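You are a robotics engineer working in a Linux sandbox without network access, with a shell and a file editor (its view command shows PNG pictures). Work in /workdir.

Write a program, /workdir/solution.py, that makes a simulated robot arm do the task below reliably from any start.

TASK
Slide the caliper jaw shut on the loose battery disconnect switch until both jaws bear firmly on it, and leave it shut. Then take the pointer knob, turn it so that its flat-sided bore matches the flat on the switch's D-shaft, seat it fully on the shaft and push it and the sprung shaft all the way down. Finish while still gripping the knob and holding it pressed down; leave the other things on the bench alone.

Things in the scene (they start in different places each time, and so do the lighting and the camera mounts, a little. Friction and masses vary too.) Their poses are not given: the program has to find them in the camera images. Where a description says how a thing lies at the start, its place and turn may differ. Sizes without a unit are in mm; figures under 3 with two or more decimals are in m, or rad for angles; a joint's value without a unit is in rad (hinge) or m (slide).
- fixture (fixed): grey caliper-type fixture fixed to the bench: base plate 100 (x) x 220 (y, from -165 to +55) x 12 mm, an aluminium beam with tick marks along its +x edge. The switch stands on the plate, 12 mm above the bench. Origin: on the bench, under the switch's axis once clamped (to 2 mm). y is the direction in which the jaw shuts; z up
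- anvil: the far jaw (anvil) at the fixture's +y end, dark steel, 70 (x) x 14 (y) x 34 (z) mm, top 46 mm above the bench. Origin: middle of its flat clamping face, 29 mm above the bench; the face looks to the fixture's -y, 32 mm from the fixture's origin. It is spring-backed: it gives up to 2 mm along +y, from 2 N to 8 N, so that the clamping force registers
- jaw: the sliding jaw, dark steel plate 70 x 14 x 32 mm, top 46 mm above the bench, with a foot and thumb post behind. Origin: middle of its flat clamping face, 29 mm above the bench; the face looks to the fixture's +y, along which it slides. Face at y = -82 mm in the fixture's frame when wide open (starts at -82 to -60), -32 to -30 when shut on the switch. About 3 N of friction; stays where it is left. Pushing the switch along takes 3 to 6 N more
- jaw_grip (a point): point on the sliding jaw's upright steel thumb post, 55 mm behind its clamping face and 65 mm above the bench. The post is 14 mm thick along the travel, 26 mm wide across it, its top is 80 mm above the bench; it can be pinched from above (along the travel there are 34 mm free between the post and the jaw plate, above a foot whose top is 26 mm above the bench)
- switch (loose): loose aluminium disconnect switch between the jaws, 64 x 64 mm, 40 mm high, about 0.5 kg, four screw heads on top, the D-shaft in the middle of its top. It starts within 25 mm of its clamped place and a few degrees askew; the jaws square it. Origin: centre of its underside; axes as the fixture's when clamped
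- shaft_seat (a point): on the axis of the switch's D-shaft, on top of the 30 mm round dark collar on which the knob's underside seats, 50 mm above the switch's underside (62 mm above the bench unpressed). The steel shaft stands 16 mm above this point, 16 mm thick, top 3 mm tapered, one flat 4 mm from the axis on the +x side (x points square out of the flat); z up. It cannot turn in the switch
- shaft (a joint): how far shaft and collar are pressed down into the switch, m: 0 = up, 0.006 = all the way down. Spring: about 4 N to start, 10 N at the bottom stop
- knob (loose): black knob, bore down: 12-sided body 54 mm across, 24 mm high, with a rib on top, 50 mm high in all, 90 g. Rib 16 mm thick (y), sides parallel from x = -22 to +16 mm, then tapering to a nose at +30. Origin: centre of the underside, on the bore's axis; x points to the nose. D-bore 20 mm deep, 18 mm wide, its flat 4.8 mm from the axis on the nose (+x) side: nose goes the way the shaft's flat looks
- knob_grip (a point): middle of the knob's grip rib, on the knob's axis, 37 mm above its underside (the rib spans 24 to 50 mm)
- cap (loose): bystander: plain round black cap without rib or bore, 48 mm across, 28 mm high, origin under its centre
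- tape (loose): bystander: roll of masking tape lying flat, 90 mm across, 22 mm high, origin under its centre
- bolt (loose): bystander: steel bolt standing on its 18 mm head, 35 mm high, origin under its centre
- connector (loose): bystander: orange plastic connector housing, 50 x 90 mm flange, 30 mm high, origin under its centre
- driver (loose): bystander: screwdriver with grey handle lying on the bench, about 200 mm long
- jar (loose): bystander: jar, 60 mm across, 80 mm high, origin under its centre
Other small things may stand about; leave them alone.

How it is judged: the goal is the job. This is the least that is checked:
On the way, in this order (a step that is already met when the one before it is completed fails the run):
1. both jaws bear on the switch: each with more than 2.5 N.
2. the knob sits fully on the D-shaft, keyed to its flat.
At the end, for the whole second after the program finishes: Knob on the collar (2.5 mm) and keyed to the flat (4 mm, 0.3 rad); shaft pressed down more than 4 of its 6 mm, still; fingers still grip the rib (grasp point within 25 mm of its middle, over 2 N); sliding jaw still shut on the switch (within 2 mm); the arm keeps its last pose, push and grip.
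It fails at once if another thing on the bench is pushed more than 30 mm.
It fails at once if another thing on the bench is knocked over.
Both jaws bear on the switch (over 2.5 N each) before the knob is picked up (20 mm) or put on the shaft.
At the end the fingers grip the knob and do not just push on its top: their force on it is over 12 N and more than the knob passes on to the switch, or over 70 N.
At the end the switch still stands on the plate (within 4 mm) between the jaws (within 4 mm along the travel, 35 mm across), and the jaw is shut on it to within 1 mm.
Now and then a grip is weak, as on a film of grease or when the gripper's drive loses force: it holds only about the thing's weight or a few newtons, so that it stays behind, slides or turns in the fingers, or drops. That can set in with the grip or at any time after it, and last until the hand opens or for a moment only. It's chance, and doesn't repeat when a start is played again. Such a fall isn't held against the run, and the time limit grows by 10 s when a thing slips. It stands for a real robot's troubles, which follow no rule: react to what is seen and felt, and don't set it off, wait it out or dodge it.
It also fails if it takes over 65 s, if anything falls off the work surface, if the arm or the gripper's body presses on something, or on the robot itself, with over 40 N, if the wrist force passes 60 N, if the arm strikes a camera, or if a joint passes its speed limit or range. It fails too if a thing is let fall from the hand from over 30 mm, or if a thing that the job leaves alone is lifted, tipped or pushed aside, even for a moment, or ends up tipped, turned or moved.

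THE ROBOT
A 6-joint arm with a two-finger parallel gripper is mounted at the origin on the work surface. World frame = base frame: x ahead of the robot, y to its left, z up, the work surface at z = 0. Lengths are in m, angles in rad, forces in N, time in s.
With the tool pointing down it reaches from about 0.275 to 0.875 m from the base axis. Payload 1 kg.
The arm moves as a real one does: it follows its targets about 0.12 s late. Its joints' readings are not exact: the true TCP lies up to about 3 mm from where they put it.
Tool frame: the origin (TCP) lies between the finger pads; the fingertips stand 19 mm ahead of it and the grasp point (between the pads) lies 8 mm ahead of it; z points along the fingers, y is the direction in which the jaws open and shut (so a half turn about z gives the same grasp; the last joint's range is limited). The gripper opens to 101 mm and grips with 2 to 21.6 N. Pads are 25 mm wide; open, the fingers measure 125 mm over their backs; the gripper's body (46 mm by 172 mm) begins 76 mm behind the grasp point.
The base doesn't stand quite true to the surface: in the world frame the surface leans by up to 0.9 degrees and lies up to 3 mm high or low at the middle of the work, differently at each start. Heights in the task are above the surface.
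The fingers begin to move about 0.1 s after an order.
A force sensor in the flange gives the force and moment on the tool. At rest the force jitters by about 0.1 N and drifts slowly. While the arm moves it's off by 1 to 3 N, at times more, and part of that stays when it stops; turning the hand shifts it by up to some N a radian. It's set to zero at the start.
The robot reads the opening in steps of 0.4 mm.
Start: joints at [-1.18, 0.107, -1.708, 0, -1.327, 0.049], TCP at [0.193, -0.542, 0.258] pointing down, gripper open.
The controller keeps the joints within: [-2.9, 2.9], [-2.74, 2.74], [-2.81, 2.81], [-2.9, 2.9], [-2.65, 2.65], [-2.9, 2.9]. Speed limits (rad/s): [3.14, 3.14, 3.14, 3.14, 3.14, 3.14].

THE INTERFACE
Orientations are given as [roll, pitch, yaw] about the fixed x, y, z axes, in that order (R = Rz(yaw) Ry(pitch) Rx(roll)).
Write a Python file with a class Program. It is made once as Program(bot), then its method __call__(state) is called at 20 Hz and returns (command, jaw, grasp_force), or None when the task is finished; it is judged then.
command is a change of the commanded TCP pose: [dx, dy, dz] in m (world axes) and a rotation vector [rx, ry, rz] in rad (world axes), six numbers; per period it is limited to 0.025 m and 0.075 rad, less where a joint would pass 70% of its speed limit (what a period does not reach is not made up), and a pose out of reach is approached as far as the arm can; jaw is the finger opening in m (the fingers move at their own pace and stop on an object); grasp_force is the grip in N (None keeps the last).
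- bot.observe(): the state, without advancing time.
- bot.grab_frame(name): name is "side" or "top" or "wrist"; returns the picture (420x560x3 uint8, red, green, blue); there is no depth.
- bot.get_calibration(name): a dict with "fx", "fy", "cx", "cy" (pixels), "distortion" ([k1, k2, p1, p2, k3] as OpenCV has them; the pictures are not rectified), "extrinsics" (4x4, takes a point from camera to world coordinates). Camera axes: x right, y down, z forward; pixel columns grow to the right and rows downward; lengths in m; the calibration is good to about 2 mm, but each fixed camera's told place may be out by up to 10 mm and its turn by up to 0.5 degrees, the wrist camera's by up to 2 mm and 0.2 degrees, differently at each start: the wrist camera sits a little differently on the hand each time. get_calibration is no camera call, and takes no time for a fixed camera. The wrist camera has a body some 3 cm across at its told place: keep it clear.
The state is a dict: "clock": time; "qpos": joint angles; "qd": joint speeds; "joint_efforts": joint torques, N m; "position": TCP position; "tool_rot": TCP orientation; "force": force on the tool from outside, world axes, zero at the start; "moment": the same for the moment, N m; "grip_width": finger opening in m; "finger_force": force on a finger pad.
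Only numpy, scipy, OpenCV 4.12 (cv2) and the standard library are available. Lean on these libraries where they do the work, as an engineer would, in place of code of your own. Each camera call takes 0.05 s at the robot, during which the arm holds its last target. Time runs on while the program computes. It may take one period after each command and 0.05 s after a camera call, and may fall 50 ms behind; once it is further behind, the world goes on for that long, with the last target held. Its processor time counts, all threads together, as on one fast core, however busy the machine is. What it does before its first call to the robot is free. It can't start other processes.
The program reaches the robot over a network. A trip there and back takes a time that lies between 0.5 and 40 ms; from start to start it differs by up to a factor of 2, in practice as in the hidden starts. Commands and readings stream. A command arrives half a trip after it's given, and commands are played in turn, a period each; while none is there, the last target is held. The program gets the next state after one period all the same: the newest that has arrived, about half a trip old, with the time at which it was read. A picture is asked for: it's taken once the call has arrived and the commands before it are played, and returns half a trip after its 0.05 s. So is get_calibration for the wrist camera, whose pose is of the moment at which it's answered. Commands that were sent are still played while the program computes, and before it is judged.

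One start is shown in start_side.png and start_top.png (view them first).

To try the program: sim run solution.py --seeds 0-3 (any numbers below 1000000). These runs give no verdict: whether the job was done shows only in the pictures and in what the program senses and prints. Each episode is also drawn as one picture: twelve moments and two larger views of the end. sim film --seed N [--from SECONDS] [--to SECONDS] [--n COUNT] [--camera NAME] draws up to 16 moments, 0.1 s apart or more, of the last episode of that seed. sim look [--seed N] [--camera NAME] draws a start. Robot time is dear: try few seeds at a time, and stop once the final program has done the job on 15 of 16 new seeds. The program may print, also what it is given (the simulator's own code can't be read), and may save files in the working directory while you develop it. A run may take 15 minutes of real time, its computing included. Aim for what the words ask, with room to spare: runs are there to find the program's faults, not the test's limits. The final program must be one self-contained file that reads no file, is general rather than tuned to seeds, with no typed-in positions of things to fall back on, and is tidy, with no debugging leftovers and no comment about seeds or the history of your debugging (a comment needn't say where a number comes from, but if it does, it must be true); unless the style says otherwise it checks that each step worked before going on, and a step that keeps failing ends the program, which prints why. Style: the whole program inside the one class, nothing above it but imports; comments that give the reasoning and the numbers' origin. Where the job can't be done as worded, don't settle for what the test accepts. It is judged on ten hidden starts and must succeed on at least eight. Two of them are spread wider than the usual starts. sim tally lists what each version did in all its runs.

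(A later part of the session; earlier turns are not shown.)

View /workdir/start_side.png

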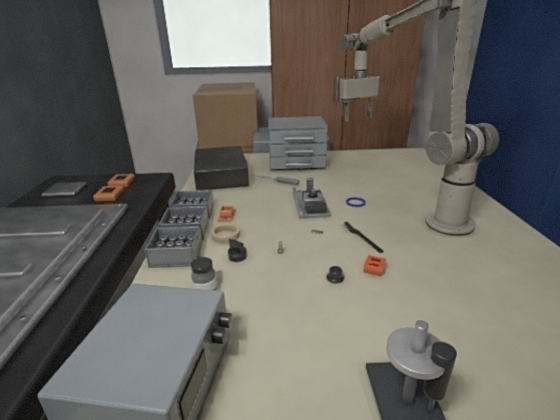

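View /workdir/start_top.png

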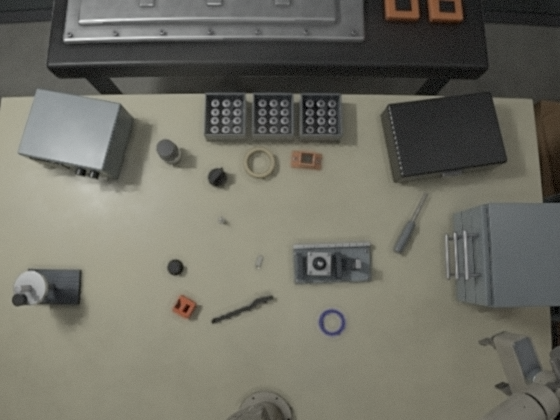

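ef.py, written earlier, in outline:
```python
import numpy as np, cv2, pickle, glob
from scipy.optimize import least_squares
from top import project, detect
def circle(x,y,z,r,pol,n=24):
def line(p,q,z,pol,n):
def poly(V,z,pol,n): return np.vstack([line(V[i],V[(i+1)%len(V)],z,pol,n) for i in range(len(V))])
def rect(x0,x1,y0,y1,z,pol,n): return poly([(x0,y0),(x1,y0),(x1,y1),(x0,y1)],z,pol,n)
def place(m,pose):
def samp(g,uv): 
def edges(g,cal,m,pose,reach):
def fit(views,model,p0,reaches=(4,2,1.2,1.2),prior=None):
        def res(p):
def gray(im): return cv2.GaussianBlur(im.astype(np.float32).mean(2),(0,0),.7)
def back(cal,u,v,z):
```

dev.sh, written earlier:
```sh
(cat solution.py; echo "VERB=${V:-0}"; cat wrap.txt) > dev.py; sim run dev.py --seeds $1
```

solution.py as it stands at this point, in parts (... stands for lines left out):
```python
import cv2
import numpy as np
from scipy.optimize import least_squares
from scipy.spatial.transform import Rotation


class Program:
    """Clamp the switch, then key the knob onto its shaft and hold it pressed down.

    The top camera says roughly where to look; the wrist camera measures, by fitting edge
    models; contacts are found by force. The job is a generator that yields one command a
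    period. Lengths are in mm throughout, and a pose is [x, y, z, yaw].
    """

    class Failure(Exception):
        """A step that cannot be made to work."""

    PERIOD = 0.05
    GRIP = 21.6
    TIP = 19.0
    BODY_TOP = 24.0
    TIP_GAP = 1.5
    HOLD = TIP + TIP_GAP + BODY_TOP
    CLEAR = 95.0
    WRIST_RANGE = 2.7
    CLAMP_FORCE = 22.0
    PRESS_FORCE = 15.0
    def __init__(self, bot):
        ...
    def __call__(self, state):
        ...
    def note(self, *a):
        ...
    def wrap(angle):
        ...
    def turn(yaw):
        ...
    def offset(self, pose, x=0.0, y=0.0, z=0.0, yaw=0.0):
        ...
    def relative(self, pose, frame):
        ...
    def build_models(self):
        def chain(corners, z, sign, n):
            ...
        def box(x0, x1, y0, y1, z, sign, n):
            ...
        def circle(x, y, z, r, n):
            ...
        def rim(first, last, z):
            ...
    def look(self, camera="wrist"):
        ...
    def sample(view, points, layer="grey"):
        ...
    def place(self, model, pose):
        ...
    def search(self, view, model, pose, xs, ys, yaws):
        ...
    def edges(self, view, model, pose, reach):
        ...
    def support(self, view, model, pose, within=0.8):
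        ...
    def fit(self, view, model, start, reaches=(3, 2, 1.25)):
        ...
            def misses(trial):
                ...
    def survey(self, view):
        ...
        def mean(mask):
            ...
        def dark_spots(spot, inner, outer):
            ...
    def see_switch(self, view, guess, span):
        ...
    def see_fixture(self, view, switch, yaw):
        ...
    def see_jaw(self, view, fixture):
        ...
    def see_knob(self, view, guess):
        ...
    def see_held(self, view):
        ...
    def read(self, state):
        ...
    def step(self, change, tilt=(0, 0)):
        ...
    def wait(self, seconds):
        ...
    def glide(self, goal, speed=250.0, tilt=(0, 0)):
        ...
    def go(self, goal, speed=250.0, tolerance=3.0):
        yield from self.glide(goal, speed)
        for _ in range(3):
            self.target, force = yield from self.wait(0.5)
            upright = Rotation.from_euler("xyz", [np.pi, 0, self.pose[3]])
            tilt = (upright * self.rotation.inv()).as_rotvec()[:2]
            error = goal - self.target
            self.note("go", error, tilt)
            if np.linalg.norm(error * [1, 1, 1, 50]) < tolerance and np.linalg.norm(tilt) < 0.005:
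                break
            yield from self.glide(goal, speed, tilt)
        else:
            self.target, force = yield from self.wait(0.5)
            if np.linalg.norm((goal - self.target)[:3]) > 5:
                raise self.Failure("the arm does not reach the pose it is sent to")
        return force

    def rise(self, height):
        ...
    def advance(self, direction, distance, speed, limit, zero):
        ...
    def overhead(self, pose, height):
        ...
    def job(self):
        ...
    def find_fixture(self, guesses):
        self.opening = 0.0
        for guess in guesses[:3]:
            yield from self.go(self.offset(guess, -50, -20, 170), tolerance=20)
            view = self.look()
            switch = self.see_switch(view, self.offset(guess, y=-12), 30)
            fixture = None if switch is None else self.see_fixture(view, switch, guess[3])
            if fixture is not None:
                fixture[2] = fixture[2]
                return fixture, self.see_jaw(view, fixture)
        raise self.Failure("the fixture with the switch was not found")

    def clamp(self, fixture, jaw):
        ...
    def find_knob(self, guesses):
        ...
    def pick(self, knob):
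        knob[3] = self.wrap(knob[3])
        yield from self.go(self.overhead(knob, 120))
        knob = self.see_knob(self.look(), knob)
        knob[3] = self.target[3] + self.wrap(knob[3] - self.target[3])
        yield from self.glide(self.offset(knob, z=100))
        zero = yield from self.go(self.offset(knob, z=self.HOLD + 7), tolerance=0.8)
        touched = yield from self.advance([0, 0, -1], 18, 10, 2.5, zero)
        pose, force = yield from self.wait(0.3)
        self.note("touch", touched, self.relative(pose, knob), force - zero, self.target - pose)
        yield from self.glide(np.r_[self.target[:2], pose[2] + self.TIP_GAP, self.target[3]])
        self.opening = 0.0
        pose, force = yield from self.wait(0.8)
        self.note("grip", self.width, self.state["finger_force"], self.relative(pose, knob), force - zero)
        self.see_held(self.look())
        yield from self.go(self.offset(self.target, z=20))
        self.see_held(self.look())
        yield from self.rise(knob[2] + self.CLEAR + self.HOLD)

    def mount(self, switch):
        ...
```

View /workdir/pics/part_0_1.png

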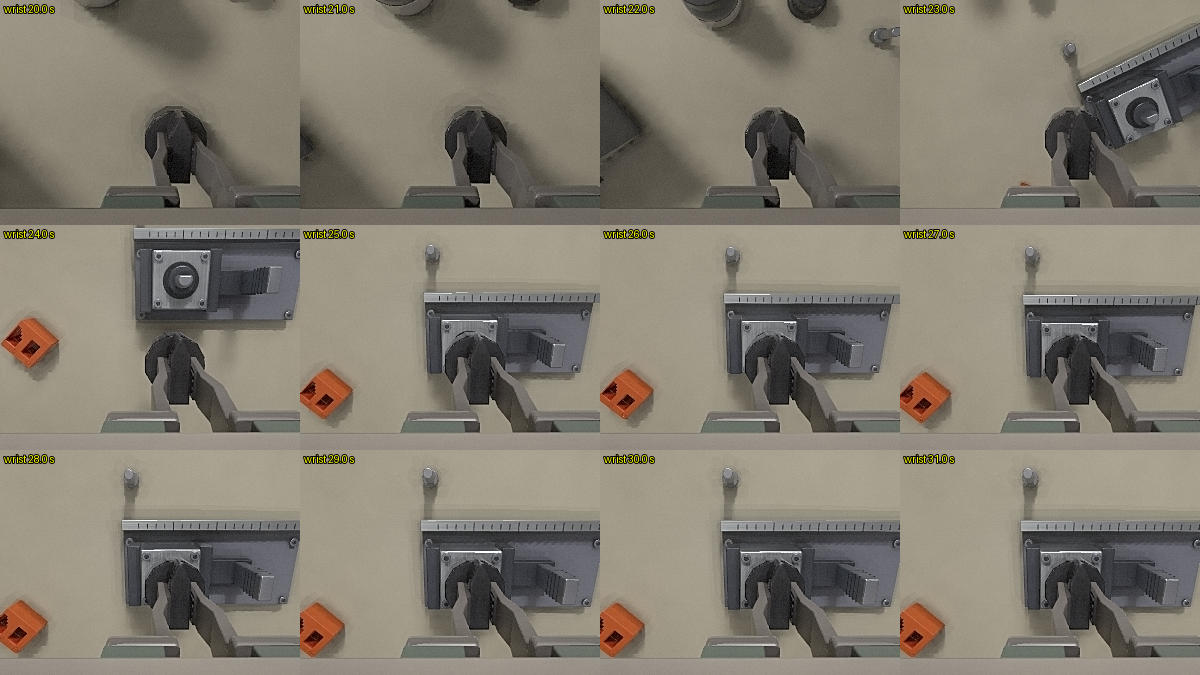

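```bash
cd /workdir; python3 -c "
from ef import *
d=pickle.load(open('d/p0.pkl','rb'))
cv2.imwrite('m.png',np.hstack([cv2.resize(d['top'][1][150:350,400:560,::-1],None,fx=4,fy=4),cv2.resize(d['side'][1][50:250,220:380,::-1],None,fx=4,fy=4)]))
for z in (0,100,150,200): print(z,back(d['top'][0],487,303,z),back(d['top'][0],487,200,z),back(d['top'][0],447,275,z))
for y in(-450,-500,-550):
  print(y,[project(d['side'][0],np.array([.4,y/1000,z])) for z in (0,.1,.15,.2)])
"
```

View /workdir/m.png

```text
0 [ 304.7  -640.34    0.  ] [ 608.83 -661.26    0.  ] [ 388.65 -523.85    0.  ]
100 [ 314.29 -589.94  100.  ] [ 593.19 -609.13  100.  ] [ 391.28 -483.12  100.  ]
150 [ 319.09 -564.75  150.  ] [ 585.36 -583.07  150.  ] [ 392.59 -462.76  150.  ]
200 [ 323.88 -539.55  200.  ] [ 577.54 -557.    200.  ] [ 393.9  -442.39  200.  ]
-450 [array([320.41, 181.58]), array([322.09, 159.33]), array([322.97, 147.7 ]), array([323.88, 135.7 ])]
-500 [array([319.35, 177.41]), array([320.95, 155.67]), array([321.79, 144.32]), array([322.66, 132.64])]
-550 [array([318.34, 173.46]), array([319.88, 152.22]), array([320.68, 141.14]), array([321.5 , 129.74])]
```

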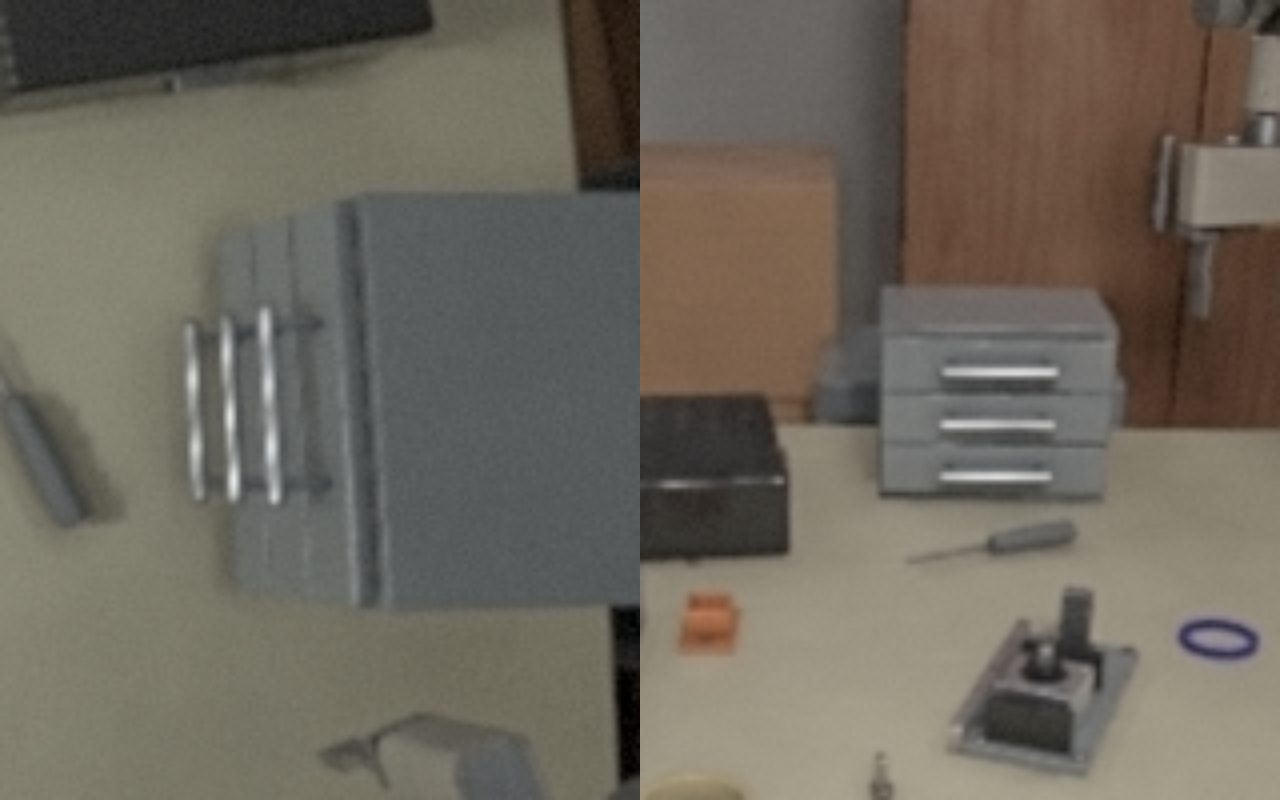

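```bash
cd /workdir; cat > solution.py <<'E'
import cv2
import numpy as np
from scipy.optimize import least_squares
from scipy.spatial.transform import Rotation


class Program:
    """Clamp the switch, then key the knob onto its shaft and hold it pressed down.

    The top camera only says where to look. The wrist camera measures, by fitting edge models,
    and contacts are found by force. The job is a generator that yields one command a period.
    Lengths are in mm, and a pose is [x, y, z, yaw] with the tool pointing down. Sizes are the
    task's unless they are said to be measured.
    """

    class Failure(Exception):
        """A step that cannot be made to work."""

    PERIOD = 0.05
    DOWN = np.array([0.0, 0.0, -1.0])
    GRIP = 21.6             # N, all that the gripper has
    TIP = 19.0              # fingertips ahead of the TCP
    HOLD = TIP + 1.5 + 24   # TCP above the knob's underside, the tips 1.5 off its 24 high body
    AJAR = 34.0             # 9 free on each side of the rib, and the tips are still over the body
    CLEAR = 95.0            # travel height: the post and the jar, the tallest things, are 80
    SEAT = 62.0             # collar above the bench; it presses down by STROKE
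    STROKE = 6.0
    SHAFT = 16.0            # shaft above the collar
    WRIST_RANGE = 2.7       # rad, leaves 0.2 of the last joint's range for the viewing offsets
    CLAMP_FORCE = 18.0      # N, over jaw 3 + switch 6 + anvil 8; the arm's lag adds about 2
    PRESS_FORCE = 15.0      # N, half as much again as the shaft's stop needs, well under the grip

    def __init__(self, bot):
        cv2.setNumThreads(1)
        self.build_models()
        self.bot = bot
        self.read(bot.observe())
        self.start = self.pose
        self.target = self.pose     # where the commands given so far will bring the free arm
        self.opening = 0.0
        # The wrist camera's place from the TCP, in a pose's axes: tool y and z are reversed.
        eye = np.array(bot.get_calibration("wrist")["extrinsics"])[:3, 3] * 1000
        self.camera = self.rotation.inv().apply(eye - self.pose[:3]) * [1, -1, -1]
        self.steps = self.job()

    def __call__(self, state):
        self.read(state)
        try:
            return next(self.steps), self.opening / 1000, self.GRIP
        except StopIteration:
            self.say("done: the switch is clamped, the knob is on its shaft and held down")
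        except self.Failure as reason:
            self.say(f"stopped: {reason}")
        return None

    def say(self, text):
        print(f"{self.state['clock']:.1f} s: {text}")

    # ---------------------------------------------------------------------------- the job

    def job(self):
        fixtures, knobs = self.survey(self.look("top"))
        fixture, jaw = yield from self.find_fixture(fixtures)
        switch = yield from self.clamp(fixture, jaw)
        for _ in range(6):
            knob = yield from self.find_knob(knobs, switch)
            if self.on_shaft(knob, switch):
                yield from self.grip(knob)
            else:
                home = yield from self.pick(knob)
                if home is None:
                    knobs = [knob]
                    continue
                knobs = yield from self.fit_to_shaft(switch, home)
                if knobs:
                    continue
            yield from self.hold_down(switch)
            return
        raise self.Failure("the knob could not be brought onto the shaft in six tries")

    def find_fixture(self, guesses):
        for guess in guesses[:3]:
            # From here the whole fixture is in the picture, clear of the fingers.
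            yield from self.go(self.offset(guess, -50, -20, 170), tolerance=20)
            view = self.look()
            switch = self.see_switch(view, self.offset(guess, y=-12), 30)
            fixture = None if switch is None else self.see_fixture(view, np.r_[switch[:3], guess[3]])
            if fixture is not None:
                return fixture, self.see_jaw(view, fixture)
        raise self.Failure("the fixture with the switch was not found")

    def clamp(self, fixture, jaw):
        """Push the thumb post with the shut fingers, as a thumb would; return the switch's pose."""
        ahead = self.turn(fixture[3])[:, 1]
        for _ in range(3):
            # The post's back is 62 behind the jaw's face and a finger is 10 thick (measured);
            # 8 more is for play. The tips reach 14 down the 80 high post.
            face = self.relative(jaw, fixture)[1]
            behind = self.offset(fixture, y=face - 62 - 10 - 8, z=66 + self.TIP)
            yield from self.glide(self.offset(behind, z=35))
            zero = yield from self.go(behind)
            # Briskly until the jaw is 4 short of shut, then slowly up to the clamping force.
            yield from self.advance(ahead, 8 + (-32 - face) - 4, 35, self.CLAMP_FORCE - 4, zero)
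            yield from self.advance(ahead, 35, 12, self.CLAMP_FORCE, zero)
            _, force = yield from self.wait(0.5)
            firm = (zero - force) @ ahead > self.CLAMP_FORCE - 2
            yield from self.glide(self.offset(self.target, y=-18))
            yield from self.rise(fixture[2] + self.CLEAR + self.TIP + 10)
            yield from self.go(self.offset(fixture, -50, -20, 150))
            view = self.look()
            switch, jaw = self.see_switch(view, self.offset(fixture, y=-8), 24), self.see_jaw(view, fixture)
            if switch is not None:
                _, along, _, skew = self.relative(switch, fixture)
                gap = -32 - self.relative(jaw, switch)[1]
                self.note("clamped", along, skew, gap, force - zero)
                # The anvil gives 0 to 2; the rest of each limit is the camera's uncertainty.
                if firm and abs(along - 1) < 4 and abs(skew) < 0.04 and gap < 2:
                    return switch
            self.say("the jaw is not shut on the switch, pushing again")
        raise self.Failure("the jaw does not shut on the switch")

    def find_knob(self, guesses, switch):
        """Look at the likely places in turn; failing that, step aside and ask the top camera."""
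        self.opening = self.AJAR
        for fresh in (False, True):
            if fresh:
                yield from self.rise(self.start[2])
                yield from self.go(self.start, tolerance=20)
                guesses = [self.offset(switch, z=self.SEAT)] + self.survey(self.look("top"))[1]
                guesses[:3] = guesses[1:3] + guesses[:1]
            for guess in guesses[:4]:
                heading = self.target[3] if abs(self.wound(guess, self.target[3]) - self.target[3]) < 1 else 0
                guess = np.r_[guess[:3], heading]
                yield from self.go(self.overhead(guess, 130), tolerance=10)
                knob = self.see_knob(self.look(), guess)
                if knob is not None:
                    return knob
        raise self.Failure("no knob standing bore down was found")

    def pick(self, knob):
        """Lift the knob a little, nose along tool x. Return where it stood, or None to try again."""
        knob = np.r_[knob[:3], self.wound(knob, knob[3])]
        twist = knob[3] - np.arctan2(knob[1], knob[0])
        if abs(twist) > self.WRIST_RANGE:
            # The last joint cannot follow this heading: take the rib the other way round
            # and turn the knob on the spot to one that it can.
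            backwards = self.offset(knob, yaw=-np.sign(twist) * np.pi)
            yield from self.grip(backwards)
            yield from self.glide(self.offset(self.target, z=8))
            yield from self.glide(self.offset(self.target, yaw=-np.sign(twist) * 0.8))
            yield from self.release(knob)
            return None
        # Measured again at the gripping yaw, so that the nose is checked from a second view
        # and the joints' reading errors are nearly those of the grip.
        yield from self.go(self.overhead(knob, 120))
        again = self.see_knob(self.look(), knob)
        if again is None or abs(self.relative(again, knob)[3]) > 0.2:
            self.say("two views of the knob disagree, looking again")
            return None
        knob = np.r_[again[:3], self.wound(again, again[3])]
        yield from self.grip(knob)
        # A trial lift: a grip that does not hold shows while the knob is still near the bench.
        yield from self.glide(self.offset(self.target, z=14))
        yield from self.wait(0.4)
        held = self.see_held(self.look())
        if self.gripping() and held is not None and self.sag(held) < 3.5:
            return knob
        self.say("the knob slips in the fingers, setting it down")
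        yield from self.release(knob)
        return None

    def grip(self, knob):
        """Feel for the knob's body with the fingertips, back off and close on the rib."""
        self.opening = self.AJAR
        if np.linalg.norm((self.target - knob)[:2]) > 5:
            yield from self.glide(self.offset(knob, z=50 + self.TIP + 30))
        for _ in range(3):
            zero = yield from self.go(self.offset(knob, z=self.HOLD + 5), tolerance=1.2)
            if not (yield from self.advance(self.DOWN, 18, 12, 2.5, zero)):
                raise self.Failure("the fingertips do not find the knob where it was seen")
            pose, _ = yield from self.wait(0.25)
            self.note("touch", self.relative(pose, knob))
            # The tips lift by 1.5 for 3 commanded: the rest is the arm's play (measured).
            yield from self.rise(pose[2] + 3)
            self.opening = 0.0
            yield from self.wait(0.6)
            self.note("grip", self.relative(self.pose, pose), self.width, self.state["finger_force"])
            if self.gripping():
                return
            self.say("no firm grip on the rib, closing again")
            self.opening = self.AJAR
            yield from self.wait(0.4)
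        raise self.Failure("the fingers get no firm grip on the rib")

    def release(self, home):
        """Lower the knob until it stands, let go and rise clear."""
        _, zero = yield from self.wait(0.3)
        yield from self.advance(self.DOWN, self.target[2] - home[2] - self.HOLD + 6, 20, 3, zero)
        self.opening = self.AJAR
        yield from self.wait(0.5)
        yield from self.rise(home[2] + self.CLEAR + self.TIP + 10)

    def fit_to_shaft(self, switch, home):
        """Carry the knob over and push it home. Return places to look for it if that fails."""
        travel = self.CLEAR + self.HOLD
        yield from self.rise(max(home[2], switch[2]) + travel)
        # Tried in turn: as seen, then to either side along the rib, since a knob that has
        # pitched in the pads has its bore there and the camera cannot tell.
        for shift in (0, 2, -2):
            # One picture shows the switch from straight above and the held knob against the
            # bench, so the camera's mounting error drops out of the step between them.
            zero = yield from self.go(self.offset(switch, -75, 10, travel), speed=220, carrying=True)
            if zero is None:
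                return (yield from self.lost(switch))
            view = self.look()
            seen, held = self.see_switch(view, switch, 4), self.see_held(view)
            if seen is None:
                raise self.Failure("the clamped switch is not seen any more")
            if held is None:
                break
            switch[:] = seen
            # The pads square the rib, so the hand takes the flat's yaw.
            x, y, z, _ = self.relative(held, self.pose)
            above = self.offset(switch, shift - x, -y, self.SEAT + self.SHAFT + 6 - z)
            zero = yield from self.go(above, tolerance=0.7, carrying=True)
            if zero is None:
                return (yield from self.lost(switch))
            self.zero = zero
            yield from self.advance(self.DOWN, 10, 14, 5, zero, yielding=True)
            yield from self.press(switch)
            if self.seated(switch):
                return []
            self.say("the knob has not gone onto the shaft, lifting it off")
            yield from self.rise(switch[2] + travel)
        self.say("taking the knob back for a fresh grip")
        if (yield from self.go(self.offset(home, z=travel), speed=220, carrying=True)) is None:
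            return (yield from self.lost(switch))
        yield from self.glide(self.offset(home, z=self.HOLD + 26))  # it may hang by the rib's top
        yield from self.release(home)
        return [home]

    def lost(self, switch):
        """The knob has fallen: it should be about under the hand, or else on the shaft."""
        self.say("the knob has dropped out of the fingers")
        places = [np.r_[self.pose[:2], switch[2], 0]]
        if np.linalg.norm((self.pose - switch)[:2]) < 15:
            places.insert(0, self.offset(switch, z=self.SEAT))
        self.target, _ = yield from self.wait(0.5)
        return places

    def press(self, switch):
        """Push down to the pressing force; the arm's lag adds the last 3 N (measured)."""
        room = self.depth_left(switch, self.target) + 20    # the loaded arm gives way by some 6
        yield from self.advance(self.DOWN, room, 10, self.PRESS_FORCE - 3, self.zero, yielding=True)
        yield from self.wait(0.3)
        self.note("pressed", self.relative(self.pose, switch), self.depth_left(switch, self.pose), self.force - self.zero)

    def seated(self, switch):
        """A knob caught on the shaft's top stops the hand 16 high; so may one low in the grip."""
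        if self.depth_left(switch, self.pose) < 8:
            return True
        held = self.see_held(self.look())
        return held is not None and self.relative(held, switch)[2] < self.SEAT - self.STROKE + 4

    def hold_down(self, switch):
        """End with the rib well in a firm grip and the shaft steadily on its stop."""
        for _ in range(3):
            if self.zero is None:
                _, self.zero = yield from self.wait(0.3)
                yield from self.press(switch)
            for _ in range(6):
                pose, force = yield from self.wait(0.4)
                lack = self.PRESS_FORCE - (force - self.zero)[2]
                self.note("hold", lack, self.depth_left(switch, pose), force - self.zero, self.width, self.state["finger_force"])
                if not self.gripping() or abs(self.depth_left(switch, pose)) > 4.5:
                    break
                if abs(lack) < 2:
                    return
                # Hand on the stop: about 4 N for each mm commanded (measured).
                yield from self.rise(self.target[2] - np.clip(lack / 4, -1.5, 1.5))
            # The shaft now keeps the knob in place, so the hand can safely let go.
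            self.say("the grip is weak or has slid, gripping again on the shaft")
            yield from self.rise(self.pose[2] + self.STROKE + 2)
            self.opening = self.AJAR
            yield from self.wait(0.5)
            yield from self.grip(np.r_[self.target[:2], switch[2] + self.SEAT, switch[3]])
            self.zero = None
        raise self.Failure("the knob cannot be held down on the shaft's stop with a firm grip")

    def gripping(self):
        """The 16 thick rib is between the pads, with at least 3/4 of the ordered force."""
        return abs(self.width - 16) < 2 and self.state["finger_force"] > 0.75 * self.GRIP

    def sag(self, held):
        return self.pose[2] - self.HOLD - held[2]

    def depth_left(self, switch, pose):
        """How far the TCP is above where it is with the knob seated and pressed right down."""
        return pose[2] - (switch[2] + self.SEAT - self.STROKE + self.HOLD)

    def on_shaft(self, knob, switch):
        x, y, z, yaw = self.relative(knob, switch)
        return np.hypot(x, y) < 4 and abs(z - self.SEAT) < 8 and abs(yaw) < 0.25

    # ----------------------------------------------------------------------------- motion

    def read(self, state):
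        self.state = state
        self.rotation = Rotation.from_euler("xyz", state["tool_rot"])
        # Yaw is kept unwrapped, as first joint less last, so that no turn crosses a joint limit.
        axis = self.rotation.as_matrix()[:, 0]
        joints = state["qpos"][0] - state["qpos"][5]
        yaw = joints + self.wrap(np.arctan2(axis[1], axis[0]) - joints)
        self.pose = np.r_[np.array(state["position"]) * 1000, yaw]
        self.force = np.array(state["force"])
        self.width = state["grip_width"] * 1000

    def step(self, change, tilt=(0, 0)):
        self.target = self.target + change
        return np.r_[change[:3] / 1000, tilt, change[3]]

    def wait(self, seconds):
        """Stand still; return the mean pose and force over the last 0.25 s, one sway of the arm."""
        poses, forces = [], []
        for _ in range(round(seconds / self.PERIOD)):
            yield np.zeros(6)
            poses.append(self.pose)
            forces.append(self.force)
        return np.mean(poses[-5:], 0), np.mean(forces[-5:], 0)

    def glide(self, goal, speed=270.0, tilt=(0, 0), carrying=False):
        """Straight move with a cosine profile. Its peak is pi/2 of the mean speed, which keeps
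        it inside the 25 mm and 0.075 rad of a period; short moves take long enough not to sway.
        When carrying, it ends as soon as the fingers are empty."""
        change = goal - self.target
        distance = np.linalg.norm(change[:3])
        seconds = max(distance / speed, abs(change[3]) / 0.9, np.sqrt(distance / 180), 0.25)
        phase = np.linspace(0, np.pi, int(np.ceil(seconds / self.PERIOD)) + 1)
        for share in -np.diff(np.cos(phase)) / 2:
            if carrying and self.width < 10:
                return
            yield self.step(change * share, np.array(tilt) * share)

    def go(self, goal, speed=270.0, tolerance=4.0, carrying=False):
        """Move, settle and correct. Return the force at rest, as the zero for the next contact
        (the sensor's offset changes with the pose), or None if a carried knob is gone."""
        tilt = (0, 0)
        for _ in range(3):
            yield from self.glide(goal, speed, tilt, carrying)
            if carrying and self.width < 10:
                return None
            self.target, force = yield from self.wait(0.5)
            upright = Rotation.from_euler("xyz", [np.pi, 0, self.pose[3]])
            tilt = (upright * self.rotation.inv()).as_rotvec()[:2]
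            # Height counts for less, as contacts are felt; yaw counts at 50 from the axis.
            error = np.linalg.norm((goal - self.target) * [1, 1, 0.3, 50])
            self.note("go", goal - self.target, tilt)
            if error < tolerance and np.linalg.norm(tilt) < 0.005:
                break
        if error > 4 * tolerance:
            raise self.Failure("the arm does not reach the pose it is sent to")
        return None if carrying and self.width < 10 else force

    def rise(self, height):
        yield from self.glide(np.r_[self.target[:2], height, self.target[3]])

    def advance(self, direction, distance, speed, limit, zero, yielding=False):
        """Move steadily until the force against the motion passes the limit; say whether it did."""
        for _ in range(int(np.ceil(distance / speed / self.PERIOD))):
            load = self.force - zero
            if -load @ direction > limit:
                return True
            change = np.r_[direction * speed * self.PERIOD, 0]
            if yielding:
                # Give way to side loads over 1 N, so that the shaft's taper centres the bore.
                # The arm is about 2 N/mm stiff sideways (measured): a tenth goes each period.
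                change[:2] += 0.05 * (load - load.clip(-1, 1))[:2].clip(-5, 5)
            yield self.step(change)
        return False

    def overhead(self, pose, height):
        """The TCP pose that puts the wrist camera straight above a thing."""
        return self.offset(pose, -self.camera[0], -self.camera[1], height)

    def wound(self, place, yaw):
        """The turn of this yaw that is nearest to the last joint's middle at that place."""
        bearing = np.arctan2(place[1], place[0])
        return bearing + self.wrap(yaw - bearing)

    # --------------------------------------------------------------------------- geometry

    @staticmethod
    def wrap(angle):
        return (angle + np.pi) % (2 * np.pi) - np.pi

    @staticmethod
    def turn(yaw):
        return Rotation.from_euler("z", yaw).as_matrix()

    def offset(self, pose, x=0.0, y=0.0, z=0.0, yaw=0.0):
        return pose + np.r_[self.turn(pose[3]) @ [x, y, z], yaw]

    def relative(self, pose, frame):
        return np.r_[(pose - frame)[:3] @ self.turn(frame[3]), self.wrap(pose[3] - frame[3])]

    def build_models(self):
        """Level edges as rows [x, y, z, outward nx, ny, sign]; sign is 1 where the outside is
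        the brighter, 0 where it may be either. Heights are above the bench or the knob's base."""

        def chain(corners, z, sign, n):
            rows, shares = [], np.arange(1, n + 1) / (n + 1)
            for p, q in zip(np.array(corners[:-1], float), np.array(corners[1:], float)):
                dx, dy = (q - p) / np.linalg.norm(q - p)
                rows += [[*(p + share * (q - p)), z, dy, -dx, sign] for share in shares]
            return np.array(rows)

        def box(x0, x1, y0, y1, z):
            return chain([(x0, y0), (x1, y0), (x1, y1), (x0, y1), (x0, y0)], z, 0, 6)

        def circle(x, y, z, r, n):
            return np.array([[x + r * np.cos(a), y + r * np.sin(a), z, np.cos(a), np.sin(a), 1]
                             for a in np.arange(n) * 2 * np.pi / n])

        def rim(first, last):
            # The body's sides mirror the bench, so its top rim is the edge that shows.
            # The corners' radius is measured in wrist pictures.
            angles = np.radians(np.arange(first, last + 1, 30))
            return chain(27.7 * np.c_[np.cos(angles), np.sin(angles)], 24, 1, 5)

        # Measured in wrist pictures: the dark boss round the collar, the screws' sockets,
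        # the beam (x from 50 to 62, 24 high) and the nose's 3 wide tip.
        self.switch_model = np.vstack([circle(0, 0, 53.5, 20, 40)] + [
            circle(x, y, 55, 2.25, 8) for x in (-25, 25) for y in (-25, 25)])
        self.fixture_model = np.vstack([
            chain([(62, -165), (62, 55)], 24, 1, 24), chain([(-50, 55), (-50, -165)], 12, 1, 24),
            chain([(45, 55), (-50, 55)], 12, 1, 16), chain([(-50, -165), (45, -165)], 12, 1, 16)])
        self.jaw_model = np.vstack([box(-13, 13, -62, -48, 80), box(-35, 35, -14, 0, 46)])
        self.rim_model = rim(15, 375)
        self.nose_model = chain([(23, -4.75), (30, -1.5), (30, 1.5), (23, 4.75)], 50, 1, 5)
        self.knob_model = np.vstack([rim(15, 345), self.nose_model])
        self.held_model = np.vstack([rim(-105, -15), rim(15, 105)])   # the fingers hide the rest

    # ----------------------------------------------------------------------------- vision

    def look(self, camera="wrist"):
        image = self.bot.grab_frame(camera).astype(np.float32)
        cal = self.bot.get_calibration(camera)
        frame = np.array(cal["extrinsics"])
        return {"image": image, "shade": cv2.GaussianBlur(image.mean(2), (0, 0), 0.7),
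                "eye": frame[:3, 3] * 1000, "axes": frame[:3, :3], "lens": cal["distortion"],
                "focal": np.array([cal["fx"], cal["fy"]]), "centre": np.array([cal["cx"], cal["cy"]])}

    @staticmethod
    def sample(view, points, layer="shade"):
        """The picture's values at a 2-D array of world points. The projection is written out
        because cv2.projectPoints also builds a Jacobian, too slow for this many points."""
        ray = (points - view["eye"]) @ view["axes"]
        x, y = ray[..., 0] / ray[..., 2], ray[..., 1] / ray[..., 2]
        k1, k2, p1, p2, k3 = view["lens"]
        r2 = x * x + y * y
        scale = 1 + r2 * (k1 + r2 * (k2 + r2 * k3)) + 2 * (p1 * y + p2 * x)
        pixels = np.dstack([x * scale + p2 * r2, y * scale + p1 * r2]) * view["focal"] + view["centre"]
        return cv2.remap(view[layer], np.float32(pixels), None, cv2.INTER_LINEAR,
                         borderMode=cv2.BORDER_REPLICATE)

    @staticmethod
    def yellowness(image):
        """Sets the yellowish bench, shadows included, apart from grey metal."""
        return (image[..., :2].mean(2) - image[..., 2]) / (image.mean(2) + 8)

    def place(self, model, pose):
        rot = self.turn(pose[3])
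        return model[:, :3] @ rot.T + pose[:3], model[:, 3:5] @ rot[:, :2].T

    def search(self, view, model, pose, xs, ys, zs=(0,), yaws=(0,)):
        """The pose on a grid about the given one with the most contrast across the model's edges.
        Contrast is capped so that many plain edges outvote a few bright ones."""
        shifts = np.stack(np.meshgrid(xs, ys, zs), -1).reshape(-1, 1, 3) @ self.turn(pose[3]).T
        best, found = -np.inf, pose
        for yaw in yaws:
            points, normals = self.place(model, pose + [0, 0, 0, yaw])
            step = (self.sample(view, points + 1.5 * normals + shifts)
                    - self.sample(view, points - 1.5 * normals + shifts))
            score = np.where(model[:, 5] == 0, abs(step), step).clip(-30, 30).mean(1)
            if score.max() > best:
                best, found = score.max(), pose + np.r_[shifts[score.argmax(), 0], yaw]
        return found

    def edges(self, view, model, pose, reach):
        """Along each model normal, the place and size of the steepest step over 1 mm."""
        points, normals = self.place(model, pose)
        lines = points[:, None] + np.arange(-reach - 0.5, reach + 0.51, 0.125)[:, None] * normals[:, None]
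        shade = self.sample(view, lines)
        step = shade[:, 8:] - shade[:, :-8]
        step = np.where(model[:, 5:] == 0, abs(step), step)
        rows, at = np.arange(len(model)), step.argmax(1)
        return lines[rows, at + 4], step[rows, at]

    def support(self, view, model, pose, within=1.0):
        """The share of the model that lies on an edge standing out from the noise."""
        found, contrast = self.edges(view, model, pose, 2.5)
        miss = np.linalg.norm(found - self.place(model, pose)[0], axis=1)
        return np.mean((miss < within) & (contrast > 6))

    def fit(self, view, model, start, reaches=(3, 2, 1.25)):
        """Robust least squares of the pose on the edges; height follows from apparent size."""
        pose, eye = start, view["eye"]
        for reach in reaches:
            found, contrast = self.edges(view, model, pose, reach)
            rays, weight = found - eye, np.clip(contrast / 20, 0, 1)

            def misses(trial):
                points, normals = self.place(model, trial)
                seen = eye + rays * ((points[:, 2] - eye[2]) / rays[:, 2])[:, None]
                # The faint pull to the start only matters where there are no edges.
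                return np.r_[((seen - points) * normals).sum(1) * weight, 0.02 * (trial - start)]

            pose = least_squares(misses, pose, loss="cauchy", f_scale=0.4,
                                 x_scale=[1, 1, 5, 0.02], ftol=1e-4, max_nfev=30).x
        return pose

    def survey(self, view):
        """Likely poses of the fixture and places of the knob in the top picture, best first."""
        cell = 3.0      # about a pixel of the top camera
        x, y = np.meshgrid(np.arange(100, 930, cell), np.arange(-700, 700, cell))
        plan = self.sample(view, np.dstack([x, y, np.full_like(x, 30)]), "image")
        log = np.log(plan.mean(2) + 8)
        yellow = self.yellowness(plan)
        grey = np.clip(1.5 - 2 * yellow / np.median(yellow), 0, 1)
        in_reach = (np.hypot(x, y) > 275) & (np.hypot(x, y) < 875)
        u, v = np.meshgrid(*[np.arange(-15, 16) * cell] * 2)
        radius, angle = np.hypot(u, v), np.arctan2(v, u)

        def mean(mask):
            return cv2.filter2D(log, -1, np.float32(mask / mask.sum()))

        def dark_spots(spot, inner, outer):
            # Judged by the five darkest of eight sectors round it, so that corners score low.
            ring = (radius > inner) & (radius < outer)
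            sectors = [mean(ring & (np.cos(angle - k * np.pi / 4) > 0.9)) for k in range(8)]
            score = np.sort(sectors, 0)[:5].mean(0) - mean(spot)
            peaks = (score == cv2.dilate(score, np.ones((11, 11)))) & (score > 0.15) & in_reach
            return sorted(zip(score[peaks], x[peaks], y[peaks]), reverse=True)

        # The fixture: a dark collar on the bright switch, with a grey 100 x 220 plate about it
        # whose middle lies 30 to 55 further back.
        a, b = (k.ravel() for k in np.meshgrid(np.arange(-66, 67, 6), np.arange(-126, 127, 6)))
        plate = (abs(a) < 50) & (abs(b) < 110)
        weights = plate / plate.sum() - ~plate / (~plate).sum()
        yaw, back = (k.reshape(-1, 1) for k in np.meshgrid(np.radians(np.arange(-180, 180, 5)), [30, 40, 50]))
        dx = (a + 6) * np.cos(yaw) - (b - back) * np.sin(yaw)   # the beam moves the middle by 6
        dy = (a + 6) * np.sin(yaw) + (b - back) * np.cos(yaw)
        fixtures = []
        for score, px, py in dark_spots((radius > 7) & (radius < 15), 19, 29)[:20]:
            match = cv2.remap(grey, np.float32((px + dx - x[0, 0]) / cell),
                              np.float32((py + dy - y[0, 0]) / cell), cv2.INTER_LINEAR) @ weights
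            k = match.argmax()
            pose = self.offset(np.array([px, py, 0, yaw[k, 0]]), y=55 - back[k, 0])
            fixtures.append((score + 2 * match[k], pose))
        fixtures.sort(key=lambda entry: -entry[0])
        # The knob: a dark disc. The cap and the jar's lid are told from it later, close up.
        knobs = [np.array([px, py, 0, 0]) for _, px, py in dark_spots(radius < 26, 32, 45)]
        return [pose for _, pose in fixtures], knobs

    def see_switch(self, view, guess, span):
        grid = np.arange(-span, span + 1, 1.5)
        pose = self.search(view, self.switch_model, guess, grid, grid, yaws=np.arange(-0.3, 0.31, 0.06))
        pose = self.fit(view, self.switch_model, pose)
        self.note("switch", pose, self.support(view, self.switch_model, pose), view, self.switch_model)
        return pose if self.support(view, self.switch_model, pose) > 0.7 else None

    def see_fixture(self, view, switch):
        """By its outline in colour, since in brightness the plate is much like its shadow."""
        view = dict(view, shade=cv2.GaussianBlur(300 * self.yellowness(view["image"]), (0, 0), 1.0))
        pose = self.search(view, self.fixture_model, switch, np.arange(-26, 27, 2), np.arange(-6, 35, 2),
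                           yaws=np.arange(-0.2, 0.21, 0.02))
        pose = self.fit(view, self.fixture_model, pose, (4, 3, 2))
        self.note("fixture", pose, self.support(view, self.fixture_model, pose, 1.5), view, self.fixture_model)
        if self.support(view, self.fixture_model, pose, 1.5) < 0.6:
            return None
        return np.r_[pose[:2], switch[2], pose[3]]      # the switch's crisp edges give the better height

    def see_jaw(self, view, fixture):
        pose = self.search(view, self.jaw_model, fixture, [-1, 0, 1], np.arange(-86, -26, 0.5))
        pose = self.fit(view, self.jaw_model, pose, (1.5,))
        self.note("jaw", pose, self.support(view, self.jaw_model, pose), view, self.jaw_model)
        return pose

    def see_knob(self, view, guess):
        """From about straight above: the round rim gives the place, then the nose the heading."""
        grid = np.arange(-45, 46, 1.5)
        pose = self.search(view, self.rim_model, guess, grid, grid)
        pose = self.search(view, self.knob_model, pose, [-1, 0, 1], [-1, 0, 1],
                           yaws=np.radians(np.arange(0, 360, 3)))
        pose = self.fit(view, self.knob_model, pose)
        whole, nose = (self.support(view, model, pose) for model in (self.knob_model, self.nose_model))
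        self.note("knob", pose, (whole, nose), view, self.knob_model)
        return pose if whole > 0.65 and nose > 0.4 and abs(pose[2] - guess[2]) < 20 else None

    def see_held(self, view):
        """The knob in the fingers: where it was gripped, or else wherever it has slid to."""
        gripped = self.offset(self.pose, z=-self.HOLD)
        slid = self.search(view, self.held_model, gripped, np.arange(-10, 11), np.arange(-3, 4),
                           np.arange(-22, 3, 2))
        poses = [self.fit(view, self.held_model, start) for start in (gripped, slid)]
        supports = [self.support(view, self.held_model, pose, 0.8) for pose in poses]
        # The body's lower rim can pass for a slid knob, so that reading has to be clearly better.
        k = int(supports[1] > supports[0] + 0.1)
        self.note("held", poses[k], (supports, self.relative(poses[0], gripped), self.relative(poses[1], gripped)), view, self.held_model)
        return poses[k] if supports[k] > 0.6 else None
E
python3 - <<'E'
s=open('/workdir/solution.py').read()
s=s.replace("""        self.opening = 0.0
        # The wrist""","""        self.opening = 0.0
        self.zero = None            # force reading with the knob held free above the shaft
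        # The wrist""")
s=s.replace("""                yield from self.grip(knob)
            else:""","""                yield from self.grip(np.r_[knob[:3], switch[3]])
                self.zero = None
            else:""")
s=s.replace("""                guesses = [self.offset(switch, z=self.SEAT)] + self.survey(self.look("top"))[1]
                guesses[:3] = guesses[1:3] + guesses[:1]
""","""                guesses = self.survey(self.look("top"))[1][:3] + [self.offset(switch, z=self.SEAT)]
""")
s=s.replace("""                heading = self.target[3] if abs(self.wound(guess, self.target[3]) - self.target[3]) < 1 else 0
                guess = np.r_[guess[:3], heading]
""","""                # Any yaw will do for a first look: keep the hand's, within the last joint's range.
                bearing = np.arctan2(guess[1], guess[0])
                guess = np.r_[guess[:3], bearing + np.clip(self.target[3] - bearing, -2.4, 2.4)]
""")
open('/workdir/solution.py','w').write(s)
E
sed -i "s/grey=None/shade=None/" wrap.txt; sed -i "s/v\['grey'\]/v['shade']/; s/v\['k1'\]/v['lens'][0]/" show.py; rm d/r_*; sh dev.sh 2-5
```

```text
seed 2: ran (28.93 s, 0.86 s of it while the program computed)
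  peaks (forces smoothed over 0.04 s; joint_speed as a share of its limit): {'wrist_N': 19.18, 'joint_speed': 0.5}
  printed:
    3.4 switch [598.56 -17.25  -1.59  -0.34] 0.99
    3.4 fixture [604.6   -7.83  -3.36  -0.29] 0.92
    3.4 jaw [583.65 -77.36  -1.92  -0.28] 0.65
    11.3 switch [601.37  -6.83  -1.28  -0.29] 0.96
    11.3 jaw [595.06 -38.82  -2.76  -0.29] 0.58
    11.3 clamped 0.04 -0.0 0.47 [ -6.52 -18.52   2.66]
    12.9 knob [584.32 137.44  -0.66   5.04] [0.97, 1.0]
    14.7 knob [585.94 138.82  -0.65  -1.24] [1.0, 1.0]
    17.6 touch [ 0.03  2.15 44.    0.  ]
    18.5 grip [-0.43 -3.18  1.65 -0.  ] 15.82 21.46
    19.2 held [587.78 137.87  14.82  -1.21] [[0.87, 0.9], [1.68, -0.15, -2.41, 0.03], [1.69, -0.16, -2.31, 0.03]]
    21.6 switch [601.17  -6.93  -1.53  -0.29] 0.97
    21.6 held [534.43  24.59  92.92  -0.26] [[0.83, 0.87], [1.77, 0.87, -1.48, 0.02], [1.74, 0.86, -1.58, 0.02]]
    27.2 pressed [  0.15  -0.24 100.87   0.  ] 0.37 [-3.61 -0.3  13.6 ]
    27.6 hold 1.4 0.37 [-3.78 -0.22 13.6 ] 15.82 21.46
    27.6 s: done: the switch is clamped, the knob is on its shaft and held down
    id 91833
seed 3: ran (30.16 s, 0.89 s of it while the program computed)
  peaks (forces smoothed over 0.04 s; joint_speed as a share of its limit): {'wrist_N': 20.48, 'joint_speed': 0.47}
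  printed:
    2.8 switch [ 470.42 -116.45   -4.08    0.06] 0.97
    2.8 fixture [467.45 -99.68  -6.98   0.06] 0.92
    2.8 jaw [ 470.9  -172.37   -4.75    0.07] 0.83
    10.6 switch [469.58 -99.06  -3.8    0.06] 0.97
    10.6 jaw [ 468.8  -131.17   -4.63    0.05] 0.65
    10.6 clamped 0.49 -0.0 0.01 [  1.17 -20.05  -6.35]
    12.5 knob [517.34 203.27  -1.92   1.79] [1.0, 1.0]
    15.2 knob [517.13 201.48  -2.63   1.79] [0.99, 1.0]
    18.1 touch [ 0.03 -1.58 43.18 -0.  ]
    18.9 grip [-0.36  2.8   1.85 -0.  ] 15.82 21.36
    19.6 held [516.   202.74  13.05   1.79] [[0.93, 0.97], [1.42, 2.19, -1.34, -0.01], [1.5, 2.2, -1.14, -0.0]]
    22.9 switch [469.38 -99.01  -3.63   0.06] 0.99
    22.9 held [395.43 -92.29  90.6    0.03] [[0.8, 0.57], [1.12, 0.75, -1.01, -0.03], [2.87, 0.82, -12.69, 0.0]]
    28.4 pressed [ 0.57 -1.22 99.85  0.  ] -0.65 [-4.28  0.64 14.78]
    28.8 hold 0.19 -0.65 [-4.22  0.64 14.81] 15.82 21.54
    28.8 s: done: the switch is clamped, the knob is on its shaft and held down
    id 67103
seed 4: ran (32.34 s, 0.83 s of it while the program computed)
  peaks (forces smoothed over 0.04 s; joint_speed as a share of its limit): {'wrist_N': 20.04, 'joint_speed': 0.52}
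  printed:
    3.3 switch [608.97 -60.42   0.56  -0.3 ] 0.97
    3.3 fixture [607.75 -48.58  -0.38  -0.29] 0.94
    3.3 jaw [ 586.65 -117.7    -0.34   -0.29] 0.77
    11.3 switch [612.39 -49.26   0.6   -0.29] 0.96
    11.3 jaw [598.74 -78.29   0.29  -0.29] 0.75
    11.3 clamped 0.69 -0.0 -0.27 [ -2.07 -20.21  -2.42]
    13.1 knob [513.42 127.88   0.3    4.49] [0.97, 1.0]
    15.4 knob [514.85 127.04   0.55  -1.8 ] [1.0, 1.0]
    18.2 touch [-1.04  1.42 44.97  0.  ]
    19.1 grip [ 1.06 -2.15  2.31 -0.  ] 15.82 2.62
    19.1 s: no firm grip on the rib, closing again
    21.1 touch [-0.3   0.73 44.99 -0.  ]
    21.9 grip [ 1.03 -1.94  1.3  -0.  ] 15.82 21.57
    22.6 held [515.94 126.8   15.65  -1.8 ] [[0.9, 0.9], [0.58, 0.01, -3.16, 0.0], [0.58, -0.0, -3.11, 0.01]]
    25.6 switch [612.41 -49.08   0.53  -0.29] 0.99
    25.6 held [543.12 -17.17  92.25  -0.28] [[0.9, 0.93], [-0.03, 1.11, -2.86, 0.01], [-0.06, 1.13, -2.78, 0.01]]
    30.6 pressed [  1.93  -0.83 101.54   0.  ] 1.04 [-3.02  0.69 13.82]
    31.0 hold 1.24 1.04 [-2.99  0.6  13.76] 15.82 21.58
    31.0 s: done: the switch is clamped, the knob is on its shaft and held down
    id 1617
seed 5: ran (27.04 s, 0.89 s of it while the program computed)
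  peaks (forces smoothed over 0.04 s; joint_speed as a share of its limit): {'wrist_N': 19.7, 'joint_speed': 0.31}
  printed:
    3.1 switch [516.57 -18.58  -2.65  -0.19] 0.99
    3.1 fixture [523.12 -13.04  -5.41  -0.15] 0.92
    3.1 jaw [511.94 -85.4   -4.53  -0.15] 0.71
    11.0 switch [517.38 -11.94  -2.29  -0.15] 1.0
    11.0 jaw [517.92 -44.78  -3.81  -0.13] 0.79
    11.0 clamped 0.21 0.0 0.38 [ -3.79 -19.7    1.81]
    12.9 knob [503.38 279.13   1.06   0.05] [1.0, 1.0]
    13.9 knob [503.16 279.22   0.48   0.04] [1.0, 1.0]
    16.6 touch [ 1.08  0.24 45.    0.  ]
    17.5 grip [-2.35 -1.2   1.6  -0.  ] 15.82 21.52
    18.2 held [504.33 279.74  15.91   0.05] [[0.8, 0.8], [0.09, 0.15, -3.36, 0.01], [0.04, 0.13, -3.55, 0.01]]
    20.8 switch [517.16 -11.9   -2.39  -0.15] 0.99
    20.8 held [444.13   9.87  92.86  -0.09] [[0.67, 0.57], [-0.69, 0.34, -0.1, 0.06], [0.96, 0.64, -2.75, 0.01]]
    25.3 pressed [  1.1   -0.45 101.43   0.  ] 0.93 [-4.66  0.34 14.53]
    25.7 hold 0.37 0.93 [-4.57  0.29 14.63] 15.82 21.54
    25.7 s: done: the switch is clamped, the knob is on its shaft and held down
    id 98568
seed 2 drawn, picture: /workdir/pics/film_10_2.png
seed 3 drawn, picture: /workdir/pics/film_10_3.png
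seed 4 drawn, picture: /workdir/pics/film_10_4.png
seed 5 drawn, picture: /workdir/pics/film_10_5.png
4 run
```

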